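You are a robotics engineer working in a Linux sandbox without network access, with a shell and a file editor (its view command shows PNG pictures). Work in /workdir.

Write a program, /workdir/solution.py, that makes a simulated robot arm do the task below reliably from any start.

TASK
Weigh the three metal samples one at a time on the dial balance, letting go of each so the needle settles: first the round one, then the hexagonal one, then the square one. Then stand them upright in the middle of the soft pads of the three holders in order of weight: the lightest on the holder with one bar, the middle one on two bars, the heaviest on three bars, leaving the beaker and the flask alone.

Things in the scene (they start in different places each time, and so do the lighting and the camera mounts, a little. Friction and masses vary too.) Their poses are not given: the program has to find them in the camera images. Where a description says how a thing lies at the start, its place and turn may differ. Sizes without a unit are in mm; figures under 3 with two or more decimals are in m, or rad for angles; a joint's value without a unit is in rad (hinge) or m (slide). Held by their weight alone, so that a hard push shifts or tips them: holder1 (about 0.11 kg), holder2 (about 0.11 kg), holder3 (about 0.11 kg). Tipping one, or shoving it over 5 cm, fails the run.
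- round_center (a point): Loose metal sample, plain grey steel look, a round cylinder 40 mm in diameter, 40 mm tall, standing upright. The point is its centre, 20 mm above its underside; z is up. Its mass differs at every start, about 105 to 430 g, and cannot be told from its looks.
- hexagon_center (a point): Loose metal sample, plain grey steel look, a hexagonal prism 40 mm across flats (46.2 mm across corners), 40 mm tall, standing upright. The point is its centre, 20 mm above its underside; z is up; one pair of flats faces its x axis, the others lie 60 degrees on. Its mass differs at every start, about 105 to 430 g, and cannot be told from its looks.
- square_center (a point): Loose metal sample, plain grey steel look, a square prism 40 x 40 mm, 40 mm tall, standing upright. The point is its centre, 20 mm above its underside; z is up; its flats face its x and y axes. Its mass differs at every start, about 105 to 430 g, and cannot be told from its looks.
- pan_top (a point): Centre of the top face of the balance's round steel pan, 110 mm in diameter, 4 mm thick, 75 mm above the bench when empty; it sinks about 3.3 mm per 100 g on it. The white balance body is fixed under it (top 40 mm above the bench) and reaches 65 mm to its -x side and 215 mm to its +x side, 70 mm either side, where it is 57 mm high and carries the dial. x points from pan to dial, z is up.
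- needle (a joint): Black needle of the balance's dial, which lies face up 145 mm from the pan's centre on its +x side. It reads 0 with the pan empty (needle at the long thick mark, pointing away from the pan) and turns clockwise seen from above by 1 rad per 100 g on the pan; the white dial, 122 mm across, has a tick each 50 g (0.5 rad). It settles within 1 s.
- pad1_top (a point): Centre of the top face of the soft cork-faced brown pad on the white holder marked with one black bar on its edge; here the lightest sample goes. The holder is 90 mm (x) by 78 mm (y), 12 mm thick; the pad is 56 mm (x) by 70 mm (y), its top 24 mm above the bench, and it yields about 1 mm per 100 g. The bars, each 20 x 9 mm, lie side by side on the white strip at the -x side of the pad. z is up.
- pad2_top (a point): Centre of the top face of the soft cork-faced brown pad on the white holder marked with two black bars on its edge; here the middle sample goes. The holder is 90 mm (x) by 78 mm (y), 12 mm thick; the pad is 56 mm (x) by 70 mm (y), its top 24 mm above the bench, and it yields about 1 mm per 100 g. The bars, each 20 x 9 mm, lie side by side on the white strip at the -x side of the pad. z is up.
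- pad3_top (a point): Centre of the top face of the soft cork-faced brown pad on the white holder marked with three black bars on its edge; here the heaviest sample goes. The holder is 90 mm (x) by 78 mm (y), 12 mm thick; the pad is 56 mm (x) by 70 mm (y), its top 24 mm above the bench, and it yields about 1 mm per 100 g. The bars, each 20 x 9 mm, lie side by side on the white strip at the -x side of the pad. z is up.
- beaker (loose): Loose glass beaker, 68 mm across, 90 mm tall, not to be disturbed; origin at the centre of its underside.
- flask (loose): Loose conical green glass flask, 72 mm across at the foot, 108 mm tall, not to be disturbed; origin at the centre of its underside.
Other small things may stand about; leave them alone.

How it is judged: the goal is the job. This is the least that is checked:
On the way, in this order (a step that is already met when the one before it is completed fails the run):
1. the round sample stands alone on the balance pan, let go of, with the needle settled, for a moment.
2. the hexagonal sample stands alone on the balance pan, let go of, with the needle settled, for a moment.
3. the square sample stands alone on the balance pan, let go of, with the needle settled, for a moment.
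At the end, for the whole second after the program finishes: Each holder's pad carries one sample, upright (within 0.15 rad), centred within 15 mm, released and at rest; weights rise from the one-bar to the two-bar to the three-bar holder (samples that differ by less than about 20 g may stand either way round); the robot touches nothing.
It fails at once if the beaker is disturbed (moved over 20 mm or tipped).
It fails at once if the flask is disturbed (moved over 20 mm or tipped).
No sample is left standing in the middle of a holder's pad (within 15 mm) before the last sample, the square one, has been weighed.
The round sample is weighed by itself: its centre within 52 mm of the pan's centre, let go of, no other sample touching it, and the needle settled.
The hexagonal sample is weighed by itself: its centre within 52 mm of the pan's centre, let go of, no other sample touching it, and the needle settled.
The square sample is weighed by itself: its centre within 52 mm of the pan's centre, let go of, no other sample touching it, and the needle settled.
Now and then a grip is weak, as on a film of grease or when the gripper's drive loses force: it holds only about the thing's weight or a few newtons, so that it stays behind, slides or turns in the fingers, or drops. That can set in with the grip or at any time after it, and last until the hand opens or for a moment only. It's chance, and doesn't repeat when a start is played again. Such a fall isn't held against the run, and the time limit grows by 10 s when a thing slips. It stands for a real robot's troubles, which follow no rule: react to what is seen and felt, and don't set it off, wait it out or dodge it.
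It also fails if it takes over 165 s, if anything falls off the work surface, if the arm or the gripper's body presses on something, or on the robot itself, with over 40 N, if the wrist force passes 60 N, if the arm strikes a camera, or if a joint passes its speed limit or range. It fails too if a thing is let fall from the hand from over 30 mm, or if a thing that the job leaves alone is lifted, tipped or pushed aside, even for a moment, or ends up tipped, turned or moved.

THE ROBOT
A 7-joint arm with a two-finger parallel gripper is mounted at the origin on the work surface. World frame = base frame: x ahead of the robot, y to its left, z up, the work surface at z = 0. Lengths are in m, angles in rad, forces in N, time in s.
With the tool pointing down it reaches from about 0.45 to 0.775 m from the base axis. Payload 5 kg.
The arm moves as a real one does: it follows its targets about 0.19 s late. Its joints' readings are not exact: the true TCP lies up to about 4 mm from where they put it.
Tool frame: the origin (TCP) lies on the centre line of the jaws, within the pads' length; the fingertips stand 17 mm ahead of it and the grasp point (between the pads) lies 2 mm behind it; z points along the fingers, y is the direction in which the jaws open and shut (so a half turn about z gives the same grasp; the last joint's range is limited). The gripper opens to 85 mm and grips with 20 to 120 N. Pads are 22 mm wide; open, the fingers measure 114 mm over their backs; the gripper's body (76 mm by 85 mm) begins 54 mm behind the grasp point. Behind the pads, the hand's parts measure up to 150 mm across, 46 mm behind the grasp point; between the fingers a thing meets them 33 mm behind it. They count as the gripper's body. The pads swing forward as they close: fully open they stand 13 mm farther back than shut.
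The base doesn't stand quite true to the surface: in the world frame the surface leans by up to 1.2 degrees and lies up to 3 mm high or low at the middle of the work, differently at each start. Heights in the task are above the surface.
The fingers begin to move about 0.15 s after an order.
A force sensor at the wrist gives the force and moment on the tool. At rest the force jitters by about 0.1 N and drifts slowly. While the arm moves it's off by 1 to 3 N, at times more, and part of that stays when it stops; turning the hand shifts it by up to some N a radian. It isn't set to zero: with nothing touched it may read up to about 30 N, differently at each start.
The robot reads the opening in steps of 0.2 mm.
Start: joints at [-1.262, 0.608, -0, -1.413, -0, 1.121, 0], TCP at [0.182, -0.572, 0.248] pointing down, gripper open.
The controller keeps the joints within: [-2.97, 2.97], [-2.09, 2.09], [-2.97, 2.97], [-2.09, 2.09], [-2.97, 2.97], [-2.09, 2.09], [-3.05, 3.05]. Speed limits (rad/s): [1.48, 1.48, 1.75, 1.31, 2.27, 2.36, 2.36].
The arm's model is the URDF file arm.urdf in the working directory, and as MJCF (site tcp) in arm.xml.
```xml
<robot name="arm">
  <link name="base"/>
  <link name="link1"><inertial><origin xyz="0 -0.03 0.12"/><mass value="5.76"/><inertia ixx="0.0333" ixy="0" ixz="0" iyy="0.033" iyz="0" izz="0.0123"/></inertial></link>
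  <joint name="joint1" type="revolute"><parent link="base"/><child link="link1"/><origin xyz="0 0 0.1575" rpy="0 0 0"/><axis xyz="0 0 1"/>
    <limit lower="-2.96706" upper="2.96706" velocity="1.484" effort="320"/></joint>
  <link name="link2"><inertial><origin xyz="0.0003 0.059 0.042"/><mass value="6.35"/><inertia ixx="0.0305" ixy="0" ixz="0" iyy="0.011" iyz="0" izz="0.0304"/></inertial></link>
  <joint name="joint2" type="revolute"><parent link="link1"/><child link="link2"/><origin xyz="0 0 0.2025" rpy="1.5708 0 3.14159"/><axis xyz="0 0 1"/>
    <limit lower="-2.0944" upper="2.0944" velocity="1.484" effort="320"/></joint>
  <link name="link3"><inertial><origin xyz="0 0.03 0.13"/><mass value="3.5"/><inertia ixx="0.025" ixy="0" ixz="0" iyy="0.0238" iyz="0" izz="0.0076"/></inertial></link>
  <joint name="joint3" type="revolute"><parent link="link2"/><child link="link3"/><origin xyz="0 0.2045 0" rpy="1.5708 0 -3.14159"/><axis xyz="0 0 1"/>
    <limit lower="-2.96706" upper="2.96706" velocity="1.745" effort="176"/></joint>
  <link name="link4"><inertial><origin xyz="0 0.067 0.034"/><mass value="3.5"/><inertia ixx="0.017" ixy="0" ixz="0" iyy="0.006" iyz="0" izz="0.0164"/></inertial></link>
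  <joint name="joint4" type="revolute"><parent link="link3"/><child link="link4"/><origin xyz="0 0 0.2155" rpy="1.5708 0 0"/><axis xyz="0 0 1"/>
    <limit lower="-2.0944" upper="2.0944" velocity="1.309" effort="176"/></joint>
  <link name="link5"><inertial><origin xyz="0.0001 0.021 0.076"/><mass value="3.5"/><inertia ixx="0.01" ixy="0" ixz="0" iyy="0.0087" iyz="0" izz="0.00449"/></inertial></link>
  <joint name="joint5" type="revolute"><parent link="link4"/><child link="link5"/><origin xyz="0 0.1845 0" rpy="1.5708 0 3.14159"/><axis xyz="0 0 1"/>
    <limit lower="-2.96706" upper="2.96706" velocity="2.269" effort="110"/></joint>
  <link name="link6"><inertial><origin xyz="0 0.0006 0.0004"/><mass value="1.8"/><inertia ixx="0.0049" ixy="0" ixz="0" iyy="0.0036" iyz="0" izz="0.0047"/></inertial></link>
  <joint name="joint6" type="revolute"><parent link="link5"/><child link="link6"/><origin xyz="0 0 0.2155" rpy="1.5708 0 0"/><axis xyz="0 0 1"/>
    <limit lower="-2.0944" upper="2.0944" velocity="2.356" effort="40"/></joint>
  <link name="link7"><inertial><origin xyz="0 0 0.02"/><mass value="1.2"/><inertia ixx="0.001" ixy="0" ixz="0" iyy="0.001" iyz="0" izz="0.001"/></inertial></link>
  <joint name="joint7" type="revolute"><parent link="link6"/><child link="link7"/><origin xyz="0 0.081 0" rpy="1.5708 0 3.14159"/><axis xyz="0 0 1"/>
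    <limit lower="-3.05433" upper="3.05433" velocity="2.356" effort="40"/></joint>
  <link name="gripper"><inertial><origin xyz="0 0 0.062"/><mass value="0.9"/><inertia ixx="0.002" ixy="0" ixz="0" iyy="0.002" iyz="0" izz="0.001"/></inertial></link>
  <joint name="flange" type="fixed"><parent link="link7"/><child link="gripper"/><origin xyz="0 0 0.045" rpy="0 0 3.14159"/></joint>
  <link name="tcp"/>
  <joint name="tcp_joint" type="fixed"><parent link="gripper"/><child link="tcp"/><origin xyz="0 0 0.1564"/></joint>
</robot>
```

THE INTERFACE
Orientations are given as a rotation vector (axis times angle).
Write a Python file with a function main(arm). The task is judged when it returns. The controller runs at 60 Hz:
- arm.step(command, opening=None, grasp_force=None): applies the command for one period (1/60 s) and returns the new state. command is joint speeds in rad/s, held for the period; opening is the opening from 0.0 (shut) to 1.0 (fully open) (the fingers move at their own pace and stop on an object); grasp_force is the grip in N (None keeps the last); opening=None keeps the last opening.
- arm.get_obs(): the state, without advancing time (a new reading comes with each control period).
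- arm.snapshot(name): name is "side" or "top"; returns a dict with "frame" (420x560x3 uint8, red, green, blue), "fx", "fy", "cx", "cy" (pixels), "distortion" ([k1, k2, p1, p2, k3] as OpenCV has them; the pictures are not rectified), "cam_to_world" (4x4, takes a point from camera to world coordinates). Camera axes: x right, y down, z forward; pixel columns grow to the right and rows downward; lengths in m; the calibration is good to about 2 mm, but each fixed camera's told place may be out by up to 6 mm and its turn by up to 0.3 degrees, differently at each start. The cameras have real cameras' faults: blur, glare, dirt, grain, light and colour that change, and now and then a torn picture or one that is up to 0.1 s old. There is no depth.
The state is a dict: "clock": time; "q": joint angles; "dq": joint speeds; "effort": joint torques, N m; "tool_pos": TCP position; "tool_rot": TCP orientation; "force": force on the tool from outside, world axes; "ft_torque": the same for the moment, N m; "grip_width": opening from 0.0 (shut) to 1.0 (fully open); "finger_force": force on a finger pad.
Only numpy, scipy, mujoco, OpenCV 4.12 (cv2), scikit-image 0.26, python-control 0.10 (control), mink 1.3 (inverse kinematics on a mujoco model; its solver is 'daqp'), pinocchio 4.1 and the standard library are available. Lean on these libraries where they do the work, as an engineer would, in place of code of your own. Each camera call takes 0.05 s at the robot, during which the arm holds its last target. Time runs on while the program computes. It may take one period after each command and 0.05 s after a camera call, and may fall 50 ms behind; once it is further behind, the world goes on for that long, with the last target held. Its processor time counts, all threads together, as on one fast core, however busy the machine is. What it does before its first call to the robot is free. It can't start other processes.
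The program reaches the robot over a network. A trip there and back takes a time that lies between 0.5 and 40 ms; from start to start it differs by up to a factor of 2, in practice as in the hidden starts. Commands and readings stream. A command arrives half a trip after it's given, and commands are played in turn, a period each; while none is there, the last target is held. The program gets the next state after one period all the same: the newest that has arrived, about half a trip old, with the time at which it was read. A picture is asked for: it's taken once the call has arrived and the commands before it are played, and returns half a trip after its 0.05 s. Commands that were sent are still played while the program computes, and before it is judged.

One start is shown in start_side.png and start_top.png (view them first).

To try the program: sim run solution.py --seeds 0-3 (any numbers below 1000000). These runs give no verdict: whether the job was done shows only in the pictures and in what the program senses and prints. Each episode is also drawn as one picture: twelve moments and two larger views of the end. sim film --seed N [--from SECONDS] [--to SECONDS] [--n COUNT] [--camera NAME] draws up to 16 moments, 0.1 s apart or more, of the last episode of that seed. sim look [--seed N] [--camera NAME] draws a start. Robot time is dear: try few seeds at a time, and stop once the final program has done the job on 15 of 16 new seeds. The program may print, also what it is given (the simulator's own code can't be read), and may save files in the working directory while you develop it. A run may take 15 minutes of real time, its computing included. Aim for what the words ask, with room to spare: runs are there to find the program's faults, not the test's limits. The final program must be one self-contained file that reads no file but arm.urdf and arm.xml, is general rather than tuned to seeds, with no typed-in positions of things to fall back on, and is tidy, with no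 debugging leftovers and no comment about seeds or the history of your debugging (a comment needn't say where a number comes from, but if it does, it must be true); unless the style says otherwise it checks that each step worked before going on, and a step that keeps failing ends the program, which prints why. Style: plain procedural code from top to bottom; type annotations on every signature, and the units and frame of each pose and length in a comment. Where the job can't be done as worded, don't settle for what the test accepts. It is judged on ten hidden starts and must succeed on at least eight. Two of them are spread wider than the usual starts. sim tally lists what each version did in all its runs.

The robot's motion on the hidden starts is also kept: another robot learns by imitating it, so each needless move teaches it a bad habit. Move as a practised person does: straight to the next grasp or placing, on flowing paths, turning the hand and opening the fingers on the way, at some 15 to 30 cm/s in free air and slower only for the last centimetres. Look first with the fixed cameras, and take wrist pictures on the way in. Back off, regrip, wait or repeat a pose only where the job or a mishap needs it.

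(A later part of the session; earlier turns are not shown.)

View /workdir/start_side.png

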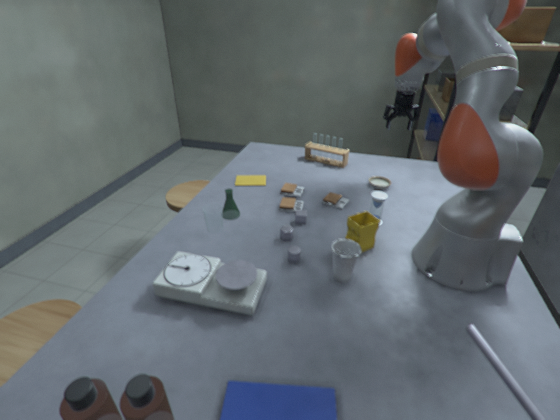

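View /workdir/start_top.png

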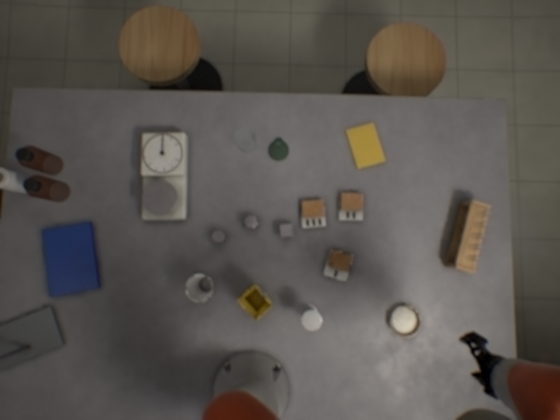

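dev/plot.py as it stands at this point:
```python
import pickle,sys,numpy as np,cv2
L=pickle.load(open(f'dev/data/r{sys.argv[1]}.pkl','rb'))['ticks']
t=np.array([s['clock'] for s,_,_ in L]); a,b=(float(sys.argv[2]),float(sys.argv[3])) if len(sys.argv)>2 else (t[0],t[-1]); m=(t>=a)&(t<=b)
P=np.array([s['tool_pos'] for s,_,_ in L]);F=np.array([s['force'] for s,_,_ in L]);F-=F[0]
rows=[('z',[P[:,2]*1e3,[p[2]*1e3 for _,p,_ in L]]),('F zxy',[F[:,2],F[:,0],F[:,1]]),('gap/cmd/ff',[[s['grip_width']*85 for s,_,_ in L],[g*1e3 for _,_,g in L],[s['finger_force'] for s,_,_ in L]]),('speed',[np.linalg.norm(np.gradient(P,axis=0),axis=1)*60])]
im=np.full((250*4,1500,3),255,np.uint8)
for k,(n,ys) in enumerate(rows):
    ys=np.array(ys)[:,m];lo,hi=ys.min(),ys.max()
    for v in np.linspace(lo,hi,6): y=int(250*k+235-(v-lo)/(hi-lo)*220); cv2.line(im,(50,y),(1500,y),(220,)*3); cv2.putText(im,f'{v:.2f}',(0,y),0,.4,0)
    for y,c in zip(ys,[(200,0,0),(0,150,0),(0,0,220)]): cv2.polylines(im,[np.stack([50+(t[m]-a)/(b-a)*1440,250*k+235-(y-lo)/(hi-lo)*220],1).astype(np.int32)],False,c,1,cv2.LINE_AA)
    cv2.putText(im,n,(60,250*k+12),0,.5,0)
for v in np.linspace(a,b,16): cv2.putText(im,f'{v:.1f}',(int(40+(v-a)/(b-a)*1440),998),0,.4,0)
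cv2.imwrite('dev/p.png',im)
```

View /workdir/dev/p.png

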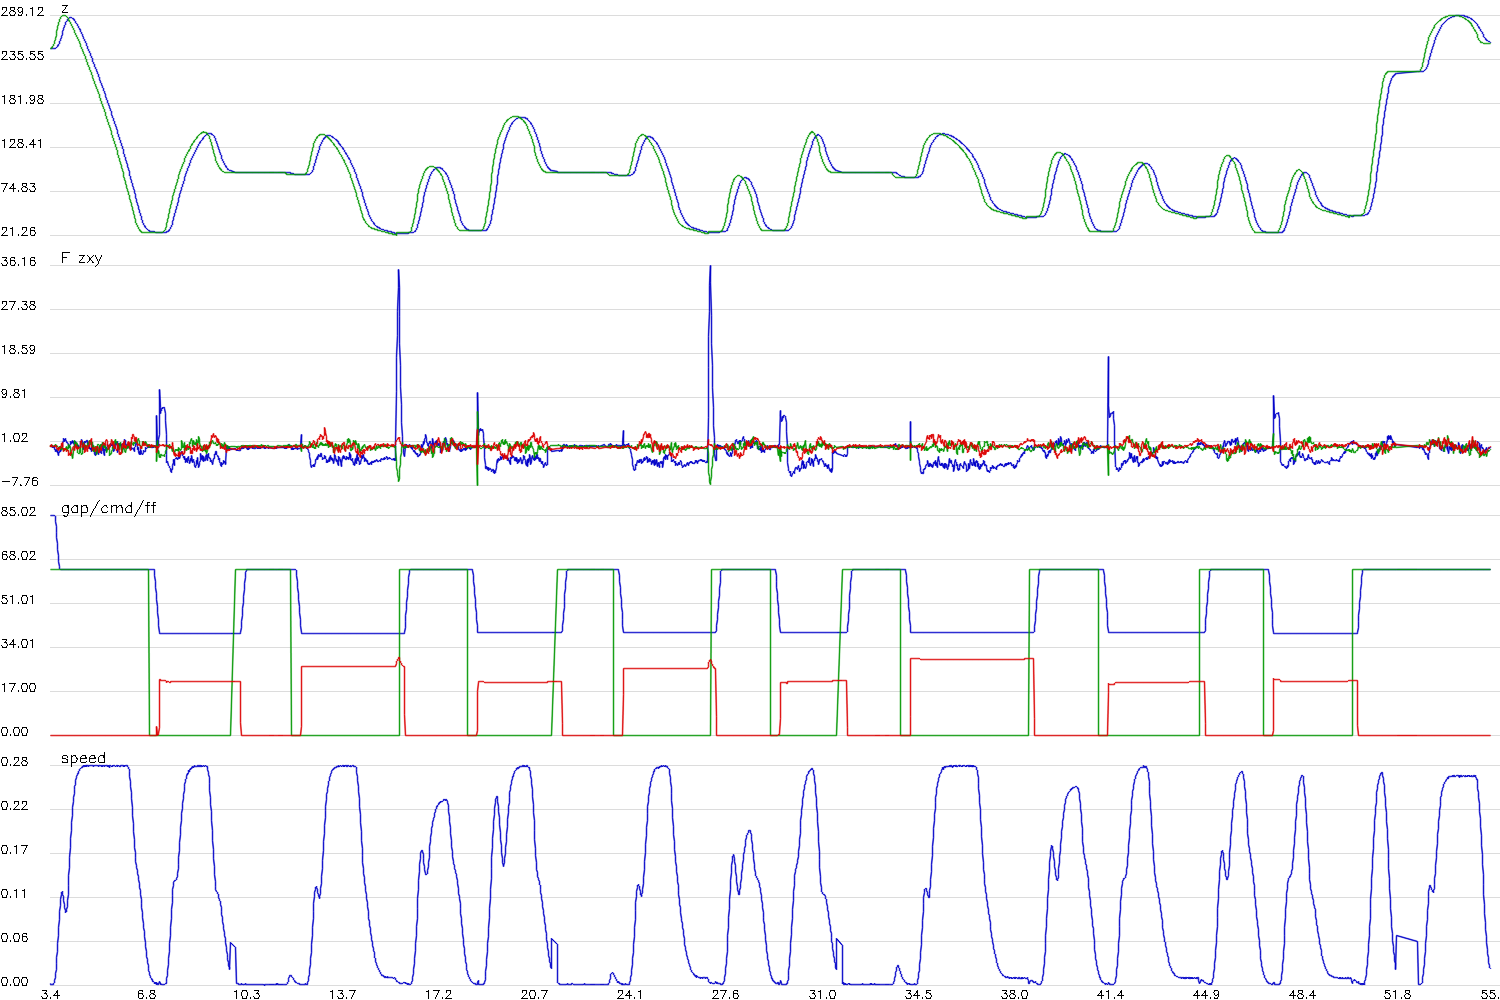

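```bash
cd /workdir; cat > dev/grips.py <<'E'
import pickle,sys,numpy as np
np.set_printoptions(suppress=True,linewidth=220,precision=1)
for n in sys.argv[1:]:
    L=pickle.load(open(f'dev/data/r{n}.pkl','rb'))['ticks']
    for i in range(1,len(L)):
        if L[i][2]==0 and L[i-1][2]>0 and L[i][1][2]<.06:
            S=[x[0] for x in L[i+12:i+32]];j=L[i][1][3];u=np.array([np.cos(j),np.sin(j),0])
            F=np.array([s['force']@u for s in S]);print(n,round(S[0]['clock'],1),'jaw',round(j,2));print(' gap',np.array([s['grip_width']*85 for s in S]));print(' F  ',F-F[:5].mean());print(' ff ',np.array([s['finger_force'] for s in S]))
E
python dev/grips.py 2 3; python dev/plot.py 3 47 51
```

View /workdir/dev/p.png

```text
2 7.1 jaw -2.85
 gap [61.6 59.3 57.  54.6 52.2 49.8 47.2 44.8 42.2 39.8 39.3 39.3 39.3 39.3 39.3 39.3 39.3 39.3 39.3 39.3]
 F   [-0.9 -0.3 -0.7 -0.7  2.7 -1.7 -0.2  0.9  0.3  1.4  1.   1.4  1.   0.8  0.9  1.1  1.1  1.1  1.   0.9]
 ff  [ 0.   0.   0.   0.   3.1  0.   0.   0.2  0.4  2.9 21.3 21.3 21.1 21.1 21.1 21.1 21.1 21.1 21.1 21.1]
2 18.6 jaw -3.51
 gap [61.6 59.3 57.  54.6 52.2 49.8 47.2 44.8 42.2 39.8 39.8 39.8 39.8 39.8 39.8 39.8 39.8 39.8 39.8 39.8]
 F   [-0.2  0.1  0.1 -0.  -0.   0.  -0.   0.   8.4 -7.8 -1.3  0.1  0.1 -0.   0.2  0.3  0.4  0.2  0.3  0.3]
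 ff  [ 0.   0.   0.   0.   0.   0.   0.   0.   1.6 16.9 20.3 20.7 20.6 20.7 20.7 20.7 20.7 20.7 20.7 20.7]
2 29.5 jaw -2.99
 gap [61.6 59.3 57.  54.6 52.2 49.8 47.2 44.8 42.2 39.8 39.6 39.6 39.6 39.6 39.6 39.6 39.6 39.6 39.6 39.6]
 F   [-0.1 -0.2  0.   0.1  0.2  1.6  1.3 -0.   1.4  2.9 -0.3  1.7  0.8  0.9  1.   1.   1.   1.1  1.2  1.1]
 ff  [ 0.   0.   0.   0.   0.   0.1  0.3  0.1  0.5  6.4 20.1 20.5 20.3 20.4 20.4 20.4 20.4 20.4 20.4 20.4]
2 41.4 jaw -3.51
 gap [61.6 59.3 57.  54.6 52.2 49.8 47.2 44.8 42.2 39.9 39.8 39.8 39.8 39.8 39.8 39.8 39.8 39.8 39.8 39.8]
 F   [ 0.   0.1  0.   0.1 -0.2 -0.   0.2 -0.2 -0.   5.4 -0.6  1.   0.8  1.   1.1  1.1  1.1  1.3  1.2  1.3]
 ff  [ 0.   0.   0.   0.   0.   0.   0.   0.   0.  16.5 19.7 19.7 19.6 19.6 19.7 19.7 19.7 19.7 19.7 19.7]
2 47.3 jaw -3.63
 gap [61.6 59.3 57.  54.6 52.2 49.8 47.2 44.8 42.2 39.8 39.2 39.2 39.2 39.2 39.2 39.2 39.2 39.2 39.2 39.2]
 F   [ 0.   0.   0.  -0.  -0.  -0.1 -0.1 -0.  -0.1 -2.8  0.7  0.9  1.2  0.8  1.   1.   1.1  0.9  1.   0.9]
 ff  [ 0.   0.   0.   0.   0.   0.   0.   0.   0.   1.6 21.7 21.6 21.5 21.5 21.5 21.5 21.5 21.5 21.5 21.5]
3 6.9 jaw -2.71
 gap [61.6 59.3 57.  54.6 52.2 49.8 47.2 44.8 42.2 39.8 39.3 39.3 39.3 39.3 39.3 39.3 39.3 39.3 39.3 39.3]
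 F   [ 0.1 -0.1 -0.  -0.1  0.   0.3  0.2 -0.1  3.2 -5.9  2.4  1.   1.   0.8  1.   1.   0.8  0.7  0.8  0.9]
 ff  [ 0.   0.   0.   0.   0.   0.   0.   0.   3.3  7.6 19.9 19.7 19.7 19.8 19.8 19.8 19.8 19.8 19.8 19.8]
3 19.7 jaw -1.45
 gap [61.6 59.3 57.  54.6 52.2 49.8 47.2 44.8 42.2 39.8 39.5 39.5 39.5 39.5 39.5 39.5 39.5 39.5 39.5 39.5]
 F   [ 0.  -0.1  0.1  0.1 -0.1  0.   0.1  0.2  0.2 -1.  -0.8 -0.1  0.1 -0.1  0.1 -0.1 -0.1 -0.1  0.2 -0.1]
 ff  [ 0.   0.   0.   0.   0.   0.   0.   0.   0.   4.9 21.8 21.6 21.7 21.7 21.7 21.7 21.7 21.7 21.7 21.7]
3 31.3 jaw -1.26
 gap [61.6 59.3 57.  54.6 52.2 49.8 47.2 44.8 42.2 39.8 39.5 39.5 39.5 39.5 39.5 39.5 39.5 39.5 39.5 39.5]
 F   [-0.1  0.2  0.  -0.  -0.1 -0.1 -0.1  0.  -0.5  1.6  0.7 -0.8 -0.3 -0.7 -0.3 -0.6 -0.4 -0.4 -0.4 -0.5]
 ff  [ 0.   0.   0.   0.   0.   0.   0.   0.   1.4  4.  20.3 20.6 21.  20.9 20.9 20.9 20.9 20.9 20.9 20.9]
3 42.3 jaw -1.45
 gap [61.6 59.3 57.  54.6 52.2 49.8 47.2 44.8 42.2 39.8 39.5 39.5 39.5 39.5 39.5 39.5 39.5 39.5 39.5 39.5]
 F   [ 0.1 -0.   0.1  0.2 -0.4 -0.  -0.   0.1  0.1 -2.9  0.6 -0.3 -0.3 -0.2 -0.5 -0.5 -0.4 -0.6 -0.5 -0.6]
 ff  [ 0.   0.   0.   0.   0.   0.   0.   0.   0.   4.6 20.3 20.3 20.6 20.5 20.6 20.6 20.6 20.6 20.6 20.6]
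3 47.4 jaw -1.41
 gap [61.6 59.3 57.  54.6 52.2 49.8 47.2 44.8 42.2 39.8 39.2 39.2 39.2 39.2 39.2 39.2 39.2 39.2 39.2 39.2]
 F   [-0.1  0.1 -0.   0.1 -0.  -0.   0.2 -0.1 -2.8 -1.6  1.2 -0.1 -0.1  0.1 -0.  -0.  -0.1 -0.3 -0.3 -0.1]
 ff  [ 0.   0.   0.   0.   0.   0.   0.   0.   4.1  2.6 21.5 21.8 21.7 21.7 21.7 21.7 21.7 21.7 21.7 21.7]
3 50.2 jaw -1.41
 gap [61.6 59.3 57.  54.6 52.2 49.8 47.2 44.8 42.2 39.6 39.2 39.2 39.2 39.2 39.2 39.2 39.2 39.2 39.2 39.2]
 F   [ 0.1  0.1 -0.1 -0.1  0.1  0.1 -0.  -0.  -0.2  0.1 -0.7 -0.3 -0.5 -0.5 -0.5 -0.3 -0.7 -0.2 -0.5 -0.3]
 ff  [ 0.   0.   0.   0.   0.   0.   0.   0.   0.   0.8 21.3 21.4 21.3 21.4 21.4 21.4 21.4 21.4 21.4 21.4]
```

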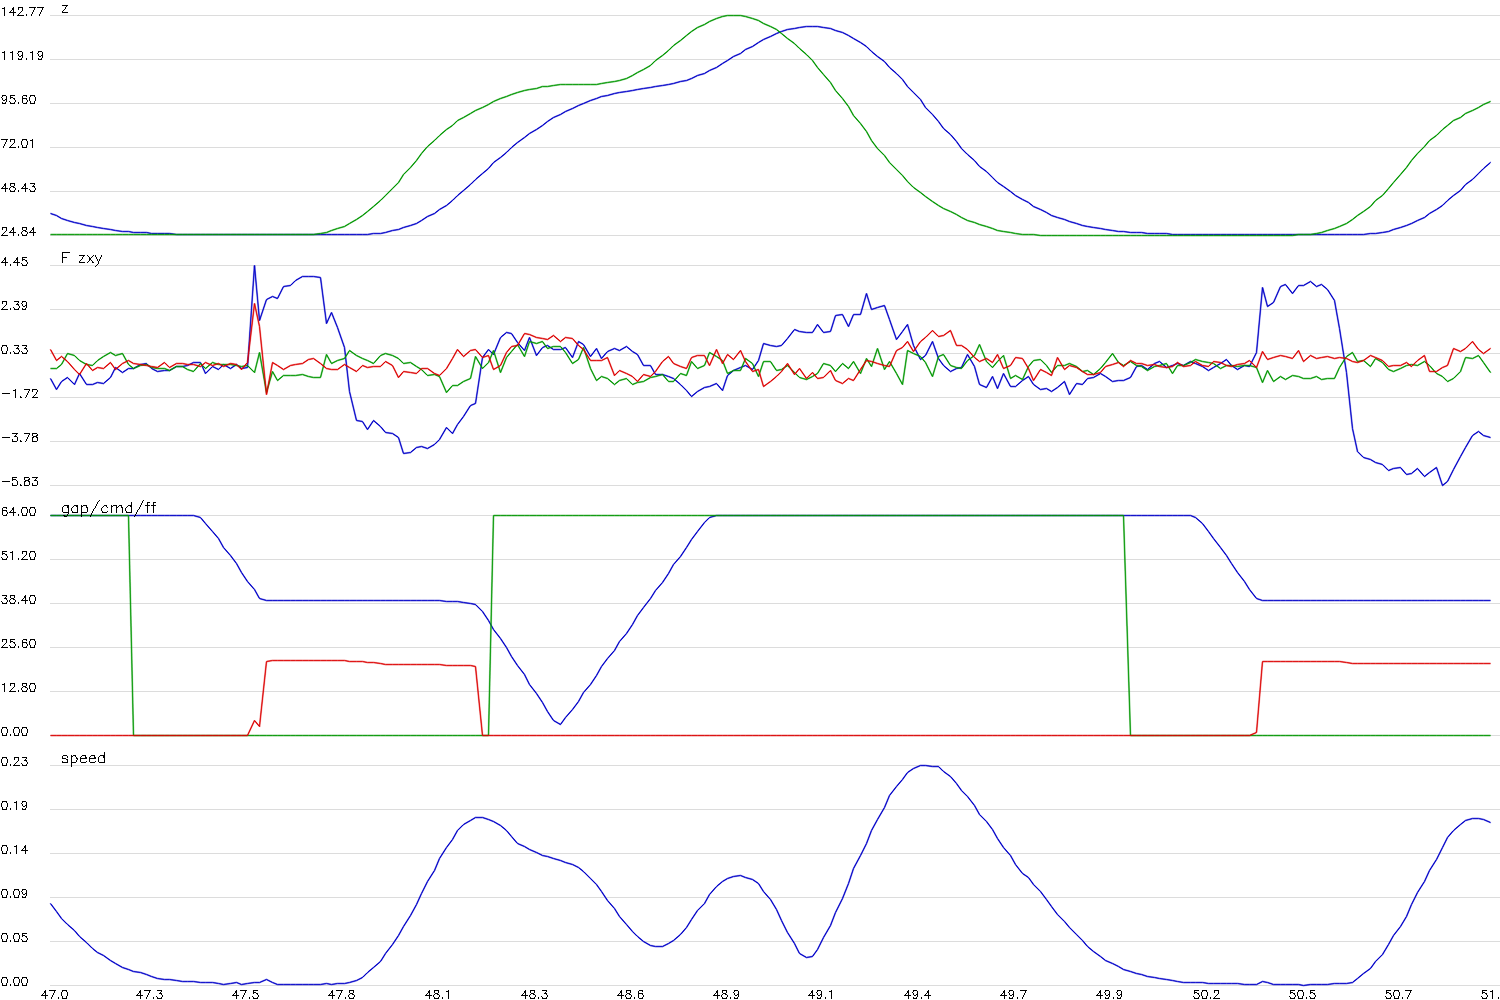

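```bash
cd /workdir; python - <<'E'
import pickle,numpy as np
from scipy import signal,optimize
np.set_printoptions(suppress=True,linewidth=220,precision=2)
L=pickle.load(open('dev/data/r3.pkl','rb'))['ticks']
for s,p,g in L:
    if 47.75<s['clock']<48.25: print(round(s['tool_pos'][2]*1e3-25,1),round(s['grip_width']*85,2),round(s['finger_force'],2),end=' | ')
print()
for n in (2,3):
    L=pickle.load(open(f'dev/data/r{n}.pkl','rb'))['ticks']
    u=np.array([p[2] for s,p,g in L[:350]]);y=np.array([s['tool_pos'][2] for s,p,g in L[:350]]);t=np.arange(350)/60
    f=lambda x:signal.lsim(([1],[x[2],x[1],1]),np.interp(t-x[0],t,u-u[0]),t)[1]+u[0]-y
    r=optimize.least_squares(f,[.08,.1,.002]);print(r.x*1e3,r.fun.std()*1e3)
    ff=np.array([s['finger_force'] for s,p,g in L]);on=np.flatnonzero(np.diff((ff>12)*1))
    for a,b in zip(on[::2],on[1::2]): print(ff[a+4:b:12])
    F=np.array([s['force'][2] for s,p,g in L]);i=F.argmax();print(F[i-8:i+12]-F[i-20]);print(np.array([[s['tool_pos'][2],p[2]] for s,p,g in L[i-8:i+12]]).T*1e3)
E
```

```text
0.0 39.18 21.58 | -0.0 39.18 21.6 | -0.0 39.18 21.6 | 0.0 39.18 21.61 | -0.0 39.18 21.44 | 0.0 39.18 21.35 | 0.1 39.18 21.3 | 0.3 39.18 21.18 | 0.6 39.18 21.01 | 0.9 39.18 20.79 | 1.4 39.18 20.52 | 2.0 39.18 20.38 | 2.8 39.18 20.38 | 3.8 39.18 20.38 | 4.9 39.18 20.38 | 6.2 39.18 20.38 | 7.8 39.18 20.38 | 9.5 39.03 20.38 | 11.4 39.03 20.37 | 13.6 39.03 20.37 | 15.9 38.88 20.36 | 18.4 38.88 20.35 | 21.1 38.73 20.34 | 23.9 38.58 20.31 | 26.8 38.28 20.26 | 29.7 37.82 20.06 | 32.7 36.01 0.0 | 35.7 33.43 0.0 | 38.6 30.71 0.0 | 
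[ 74.61 154.26   4.95] 0.09510389885788059
[21.07 20.28 20.49 20.5  20.5  20.5  20.5  20.5  20.5  20.5  20.5  20.49 20.77 20.76]
[26.58 26.58 26.37 26.37 26.37 26.37 26.37 26.37 26.36 26.36 26.35 26.35 26.34 26.34 26.34 26.34 26.34 28.83 26.68]
[20.59 20.28 20.44 20.45 20.47 20.46 20.46 20.46 20.46 20.46 20.46 20.46 20.45 20.66]
[25.87 25.87 25.61 25.64 25.64 25.64 25.64 25.63 25.63 25.63 25.62 25.62 25.62 25.62 25.62 26.61 26.23]
[20.37 20.55 20.64 20.65 20.66 20.66 20.67 20.68 20.67 20.66 21.01]
[29.54 29.55 29.13 29.16 29.16 29.16 29.16 29.15 29.15 29.14 29.14 29.14 29.14 29.14 29.14 29.13 29.13 29.13 29.13 29.17 29.33 29.54]
[19.62 20.45 20.47 20.47 20.47 20.47 20.46 20.46 20.46 20.46 20.45 20.45 20.45 20.45 20.45 20.6  20.77 20.71]
[21.49 20.77 20.76 20.76 20.76 20.76 20.76 20.76 20.76 20.76 20.76 20.76 20.75 20.86 20.99]
[-0.2  -0.29 -0.36  8.62 18.45 24.65 29.68 34.89 38.97 35.56 28.9  23.22 18.89 14.5  10.42  6.97  4.45  2.76  1.36  0.21]
[[24.99 24.83 24.68 24.54 24.46 24.4  24.36 24.33 24.3  24.33 24.37 24.43 24.45 24.49 24.53 24.55 24.57 24.59 24.62 24.64]
 [23.   22.85 22.7  22.55 25.04 25.04 25.04 25.04 25.04 25.04 25.04 25.04 25.04 25.04 25.04 25.04 25.04 25.04 25.04 25.04]]
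[ 80.19 149.24   4.34] 0.10179288068608745
[19.83 20.08 20.52 20.54 20.56 20.55 20.53 20.52 20.52 20.51 20.51 20.5  20.5  20.5  20.78 20.73]
[25.97 25.96 25.55 25.57 25.57 25.57 25.56 25.56 25.55 25.55 25.55 25.56 25.54 25.54 25.54 25.54 25.54 25.54 27.62 25.96]
[21.65 20.56 20.59 20.61 20.61 20.61 20.61 20.61 20.61 20.62 20.63 20.62 21.08 20.96]
[29.3  29.3  28.91 28.94 28.94 28.94 28.93 28.93 28.93 28.93 28.93 28.93 28.92 28.93 28.93 28.93 28.93 28.93 34.44 28.69]
[20.86 20.37 20.39 20.4  20.4  20.4  20.4  20.4  20.4  20.4  20.79 20.68]
[29.88 29.87 29.64 29.64 29.64 29.64 29.64 29.64 29.64 29.64 29.64 29.64 29.64 29.64 29.64 29.64 29.64 29.84 30.08]
[20.54 20.6  20.6  20.6  20.6  20.6  20.6  20.6  20.6  20.6  20.6  20.62 20.86 20.96]
[21.73 21.35 20.38]
[21.36 20.81 20.79 20.81 20.82 20.82 20.82 20.82 20.82 20.82 20.82 20.81 20.81 20.81 20.81 20.81 20.81 20.81 20.87 21.03 21.15]
[ 0.01 -0.07  0.15  6.26 21.92 32.51 40.06 47.78 48.33 45.28 37.81 30.05 23.06 17.28 12.44  8.16  4.57  1.85  0.14 -0.05]
[[24.7  24.55 24.41 24.24 24.15 24.08 24.03 24.01 23.98 23.99 24.03 24.07 24.11 24.13 24.18 24.2  24.23 24.25 24.28 24.31]
 [22.7  22.55 22.4  22.25 24.74 24.74 24.74 24.74 24.74 24.74 24.74 24.74 24.74 24.74 24.74 24.74 24.74 24.74 24.74 24.74]]
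scipy/signal/_ltisys.py:1970: RuntimeWarning: overflow encountered in matmul
  xout[i] = xout[i-1] @ Ad + U[i-1] @ Bd0 + U[i] @ Bd1
scipy/signal/_ltisys.py:1972: RuntimeWarning: invalid value encountered in matmul
  yout = squeeze(xout @ C.T) + squeeze(U @ D.T)
```

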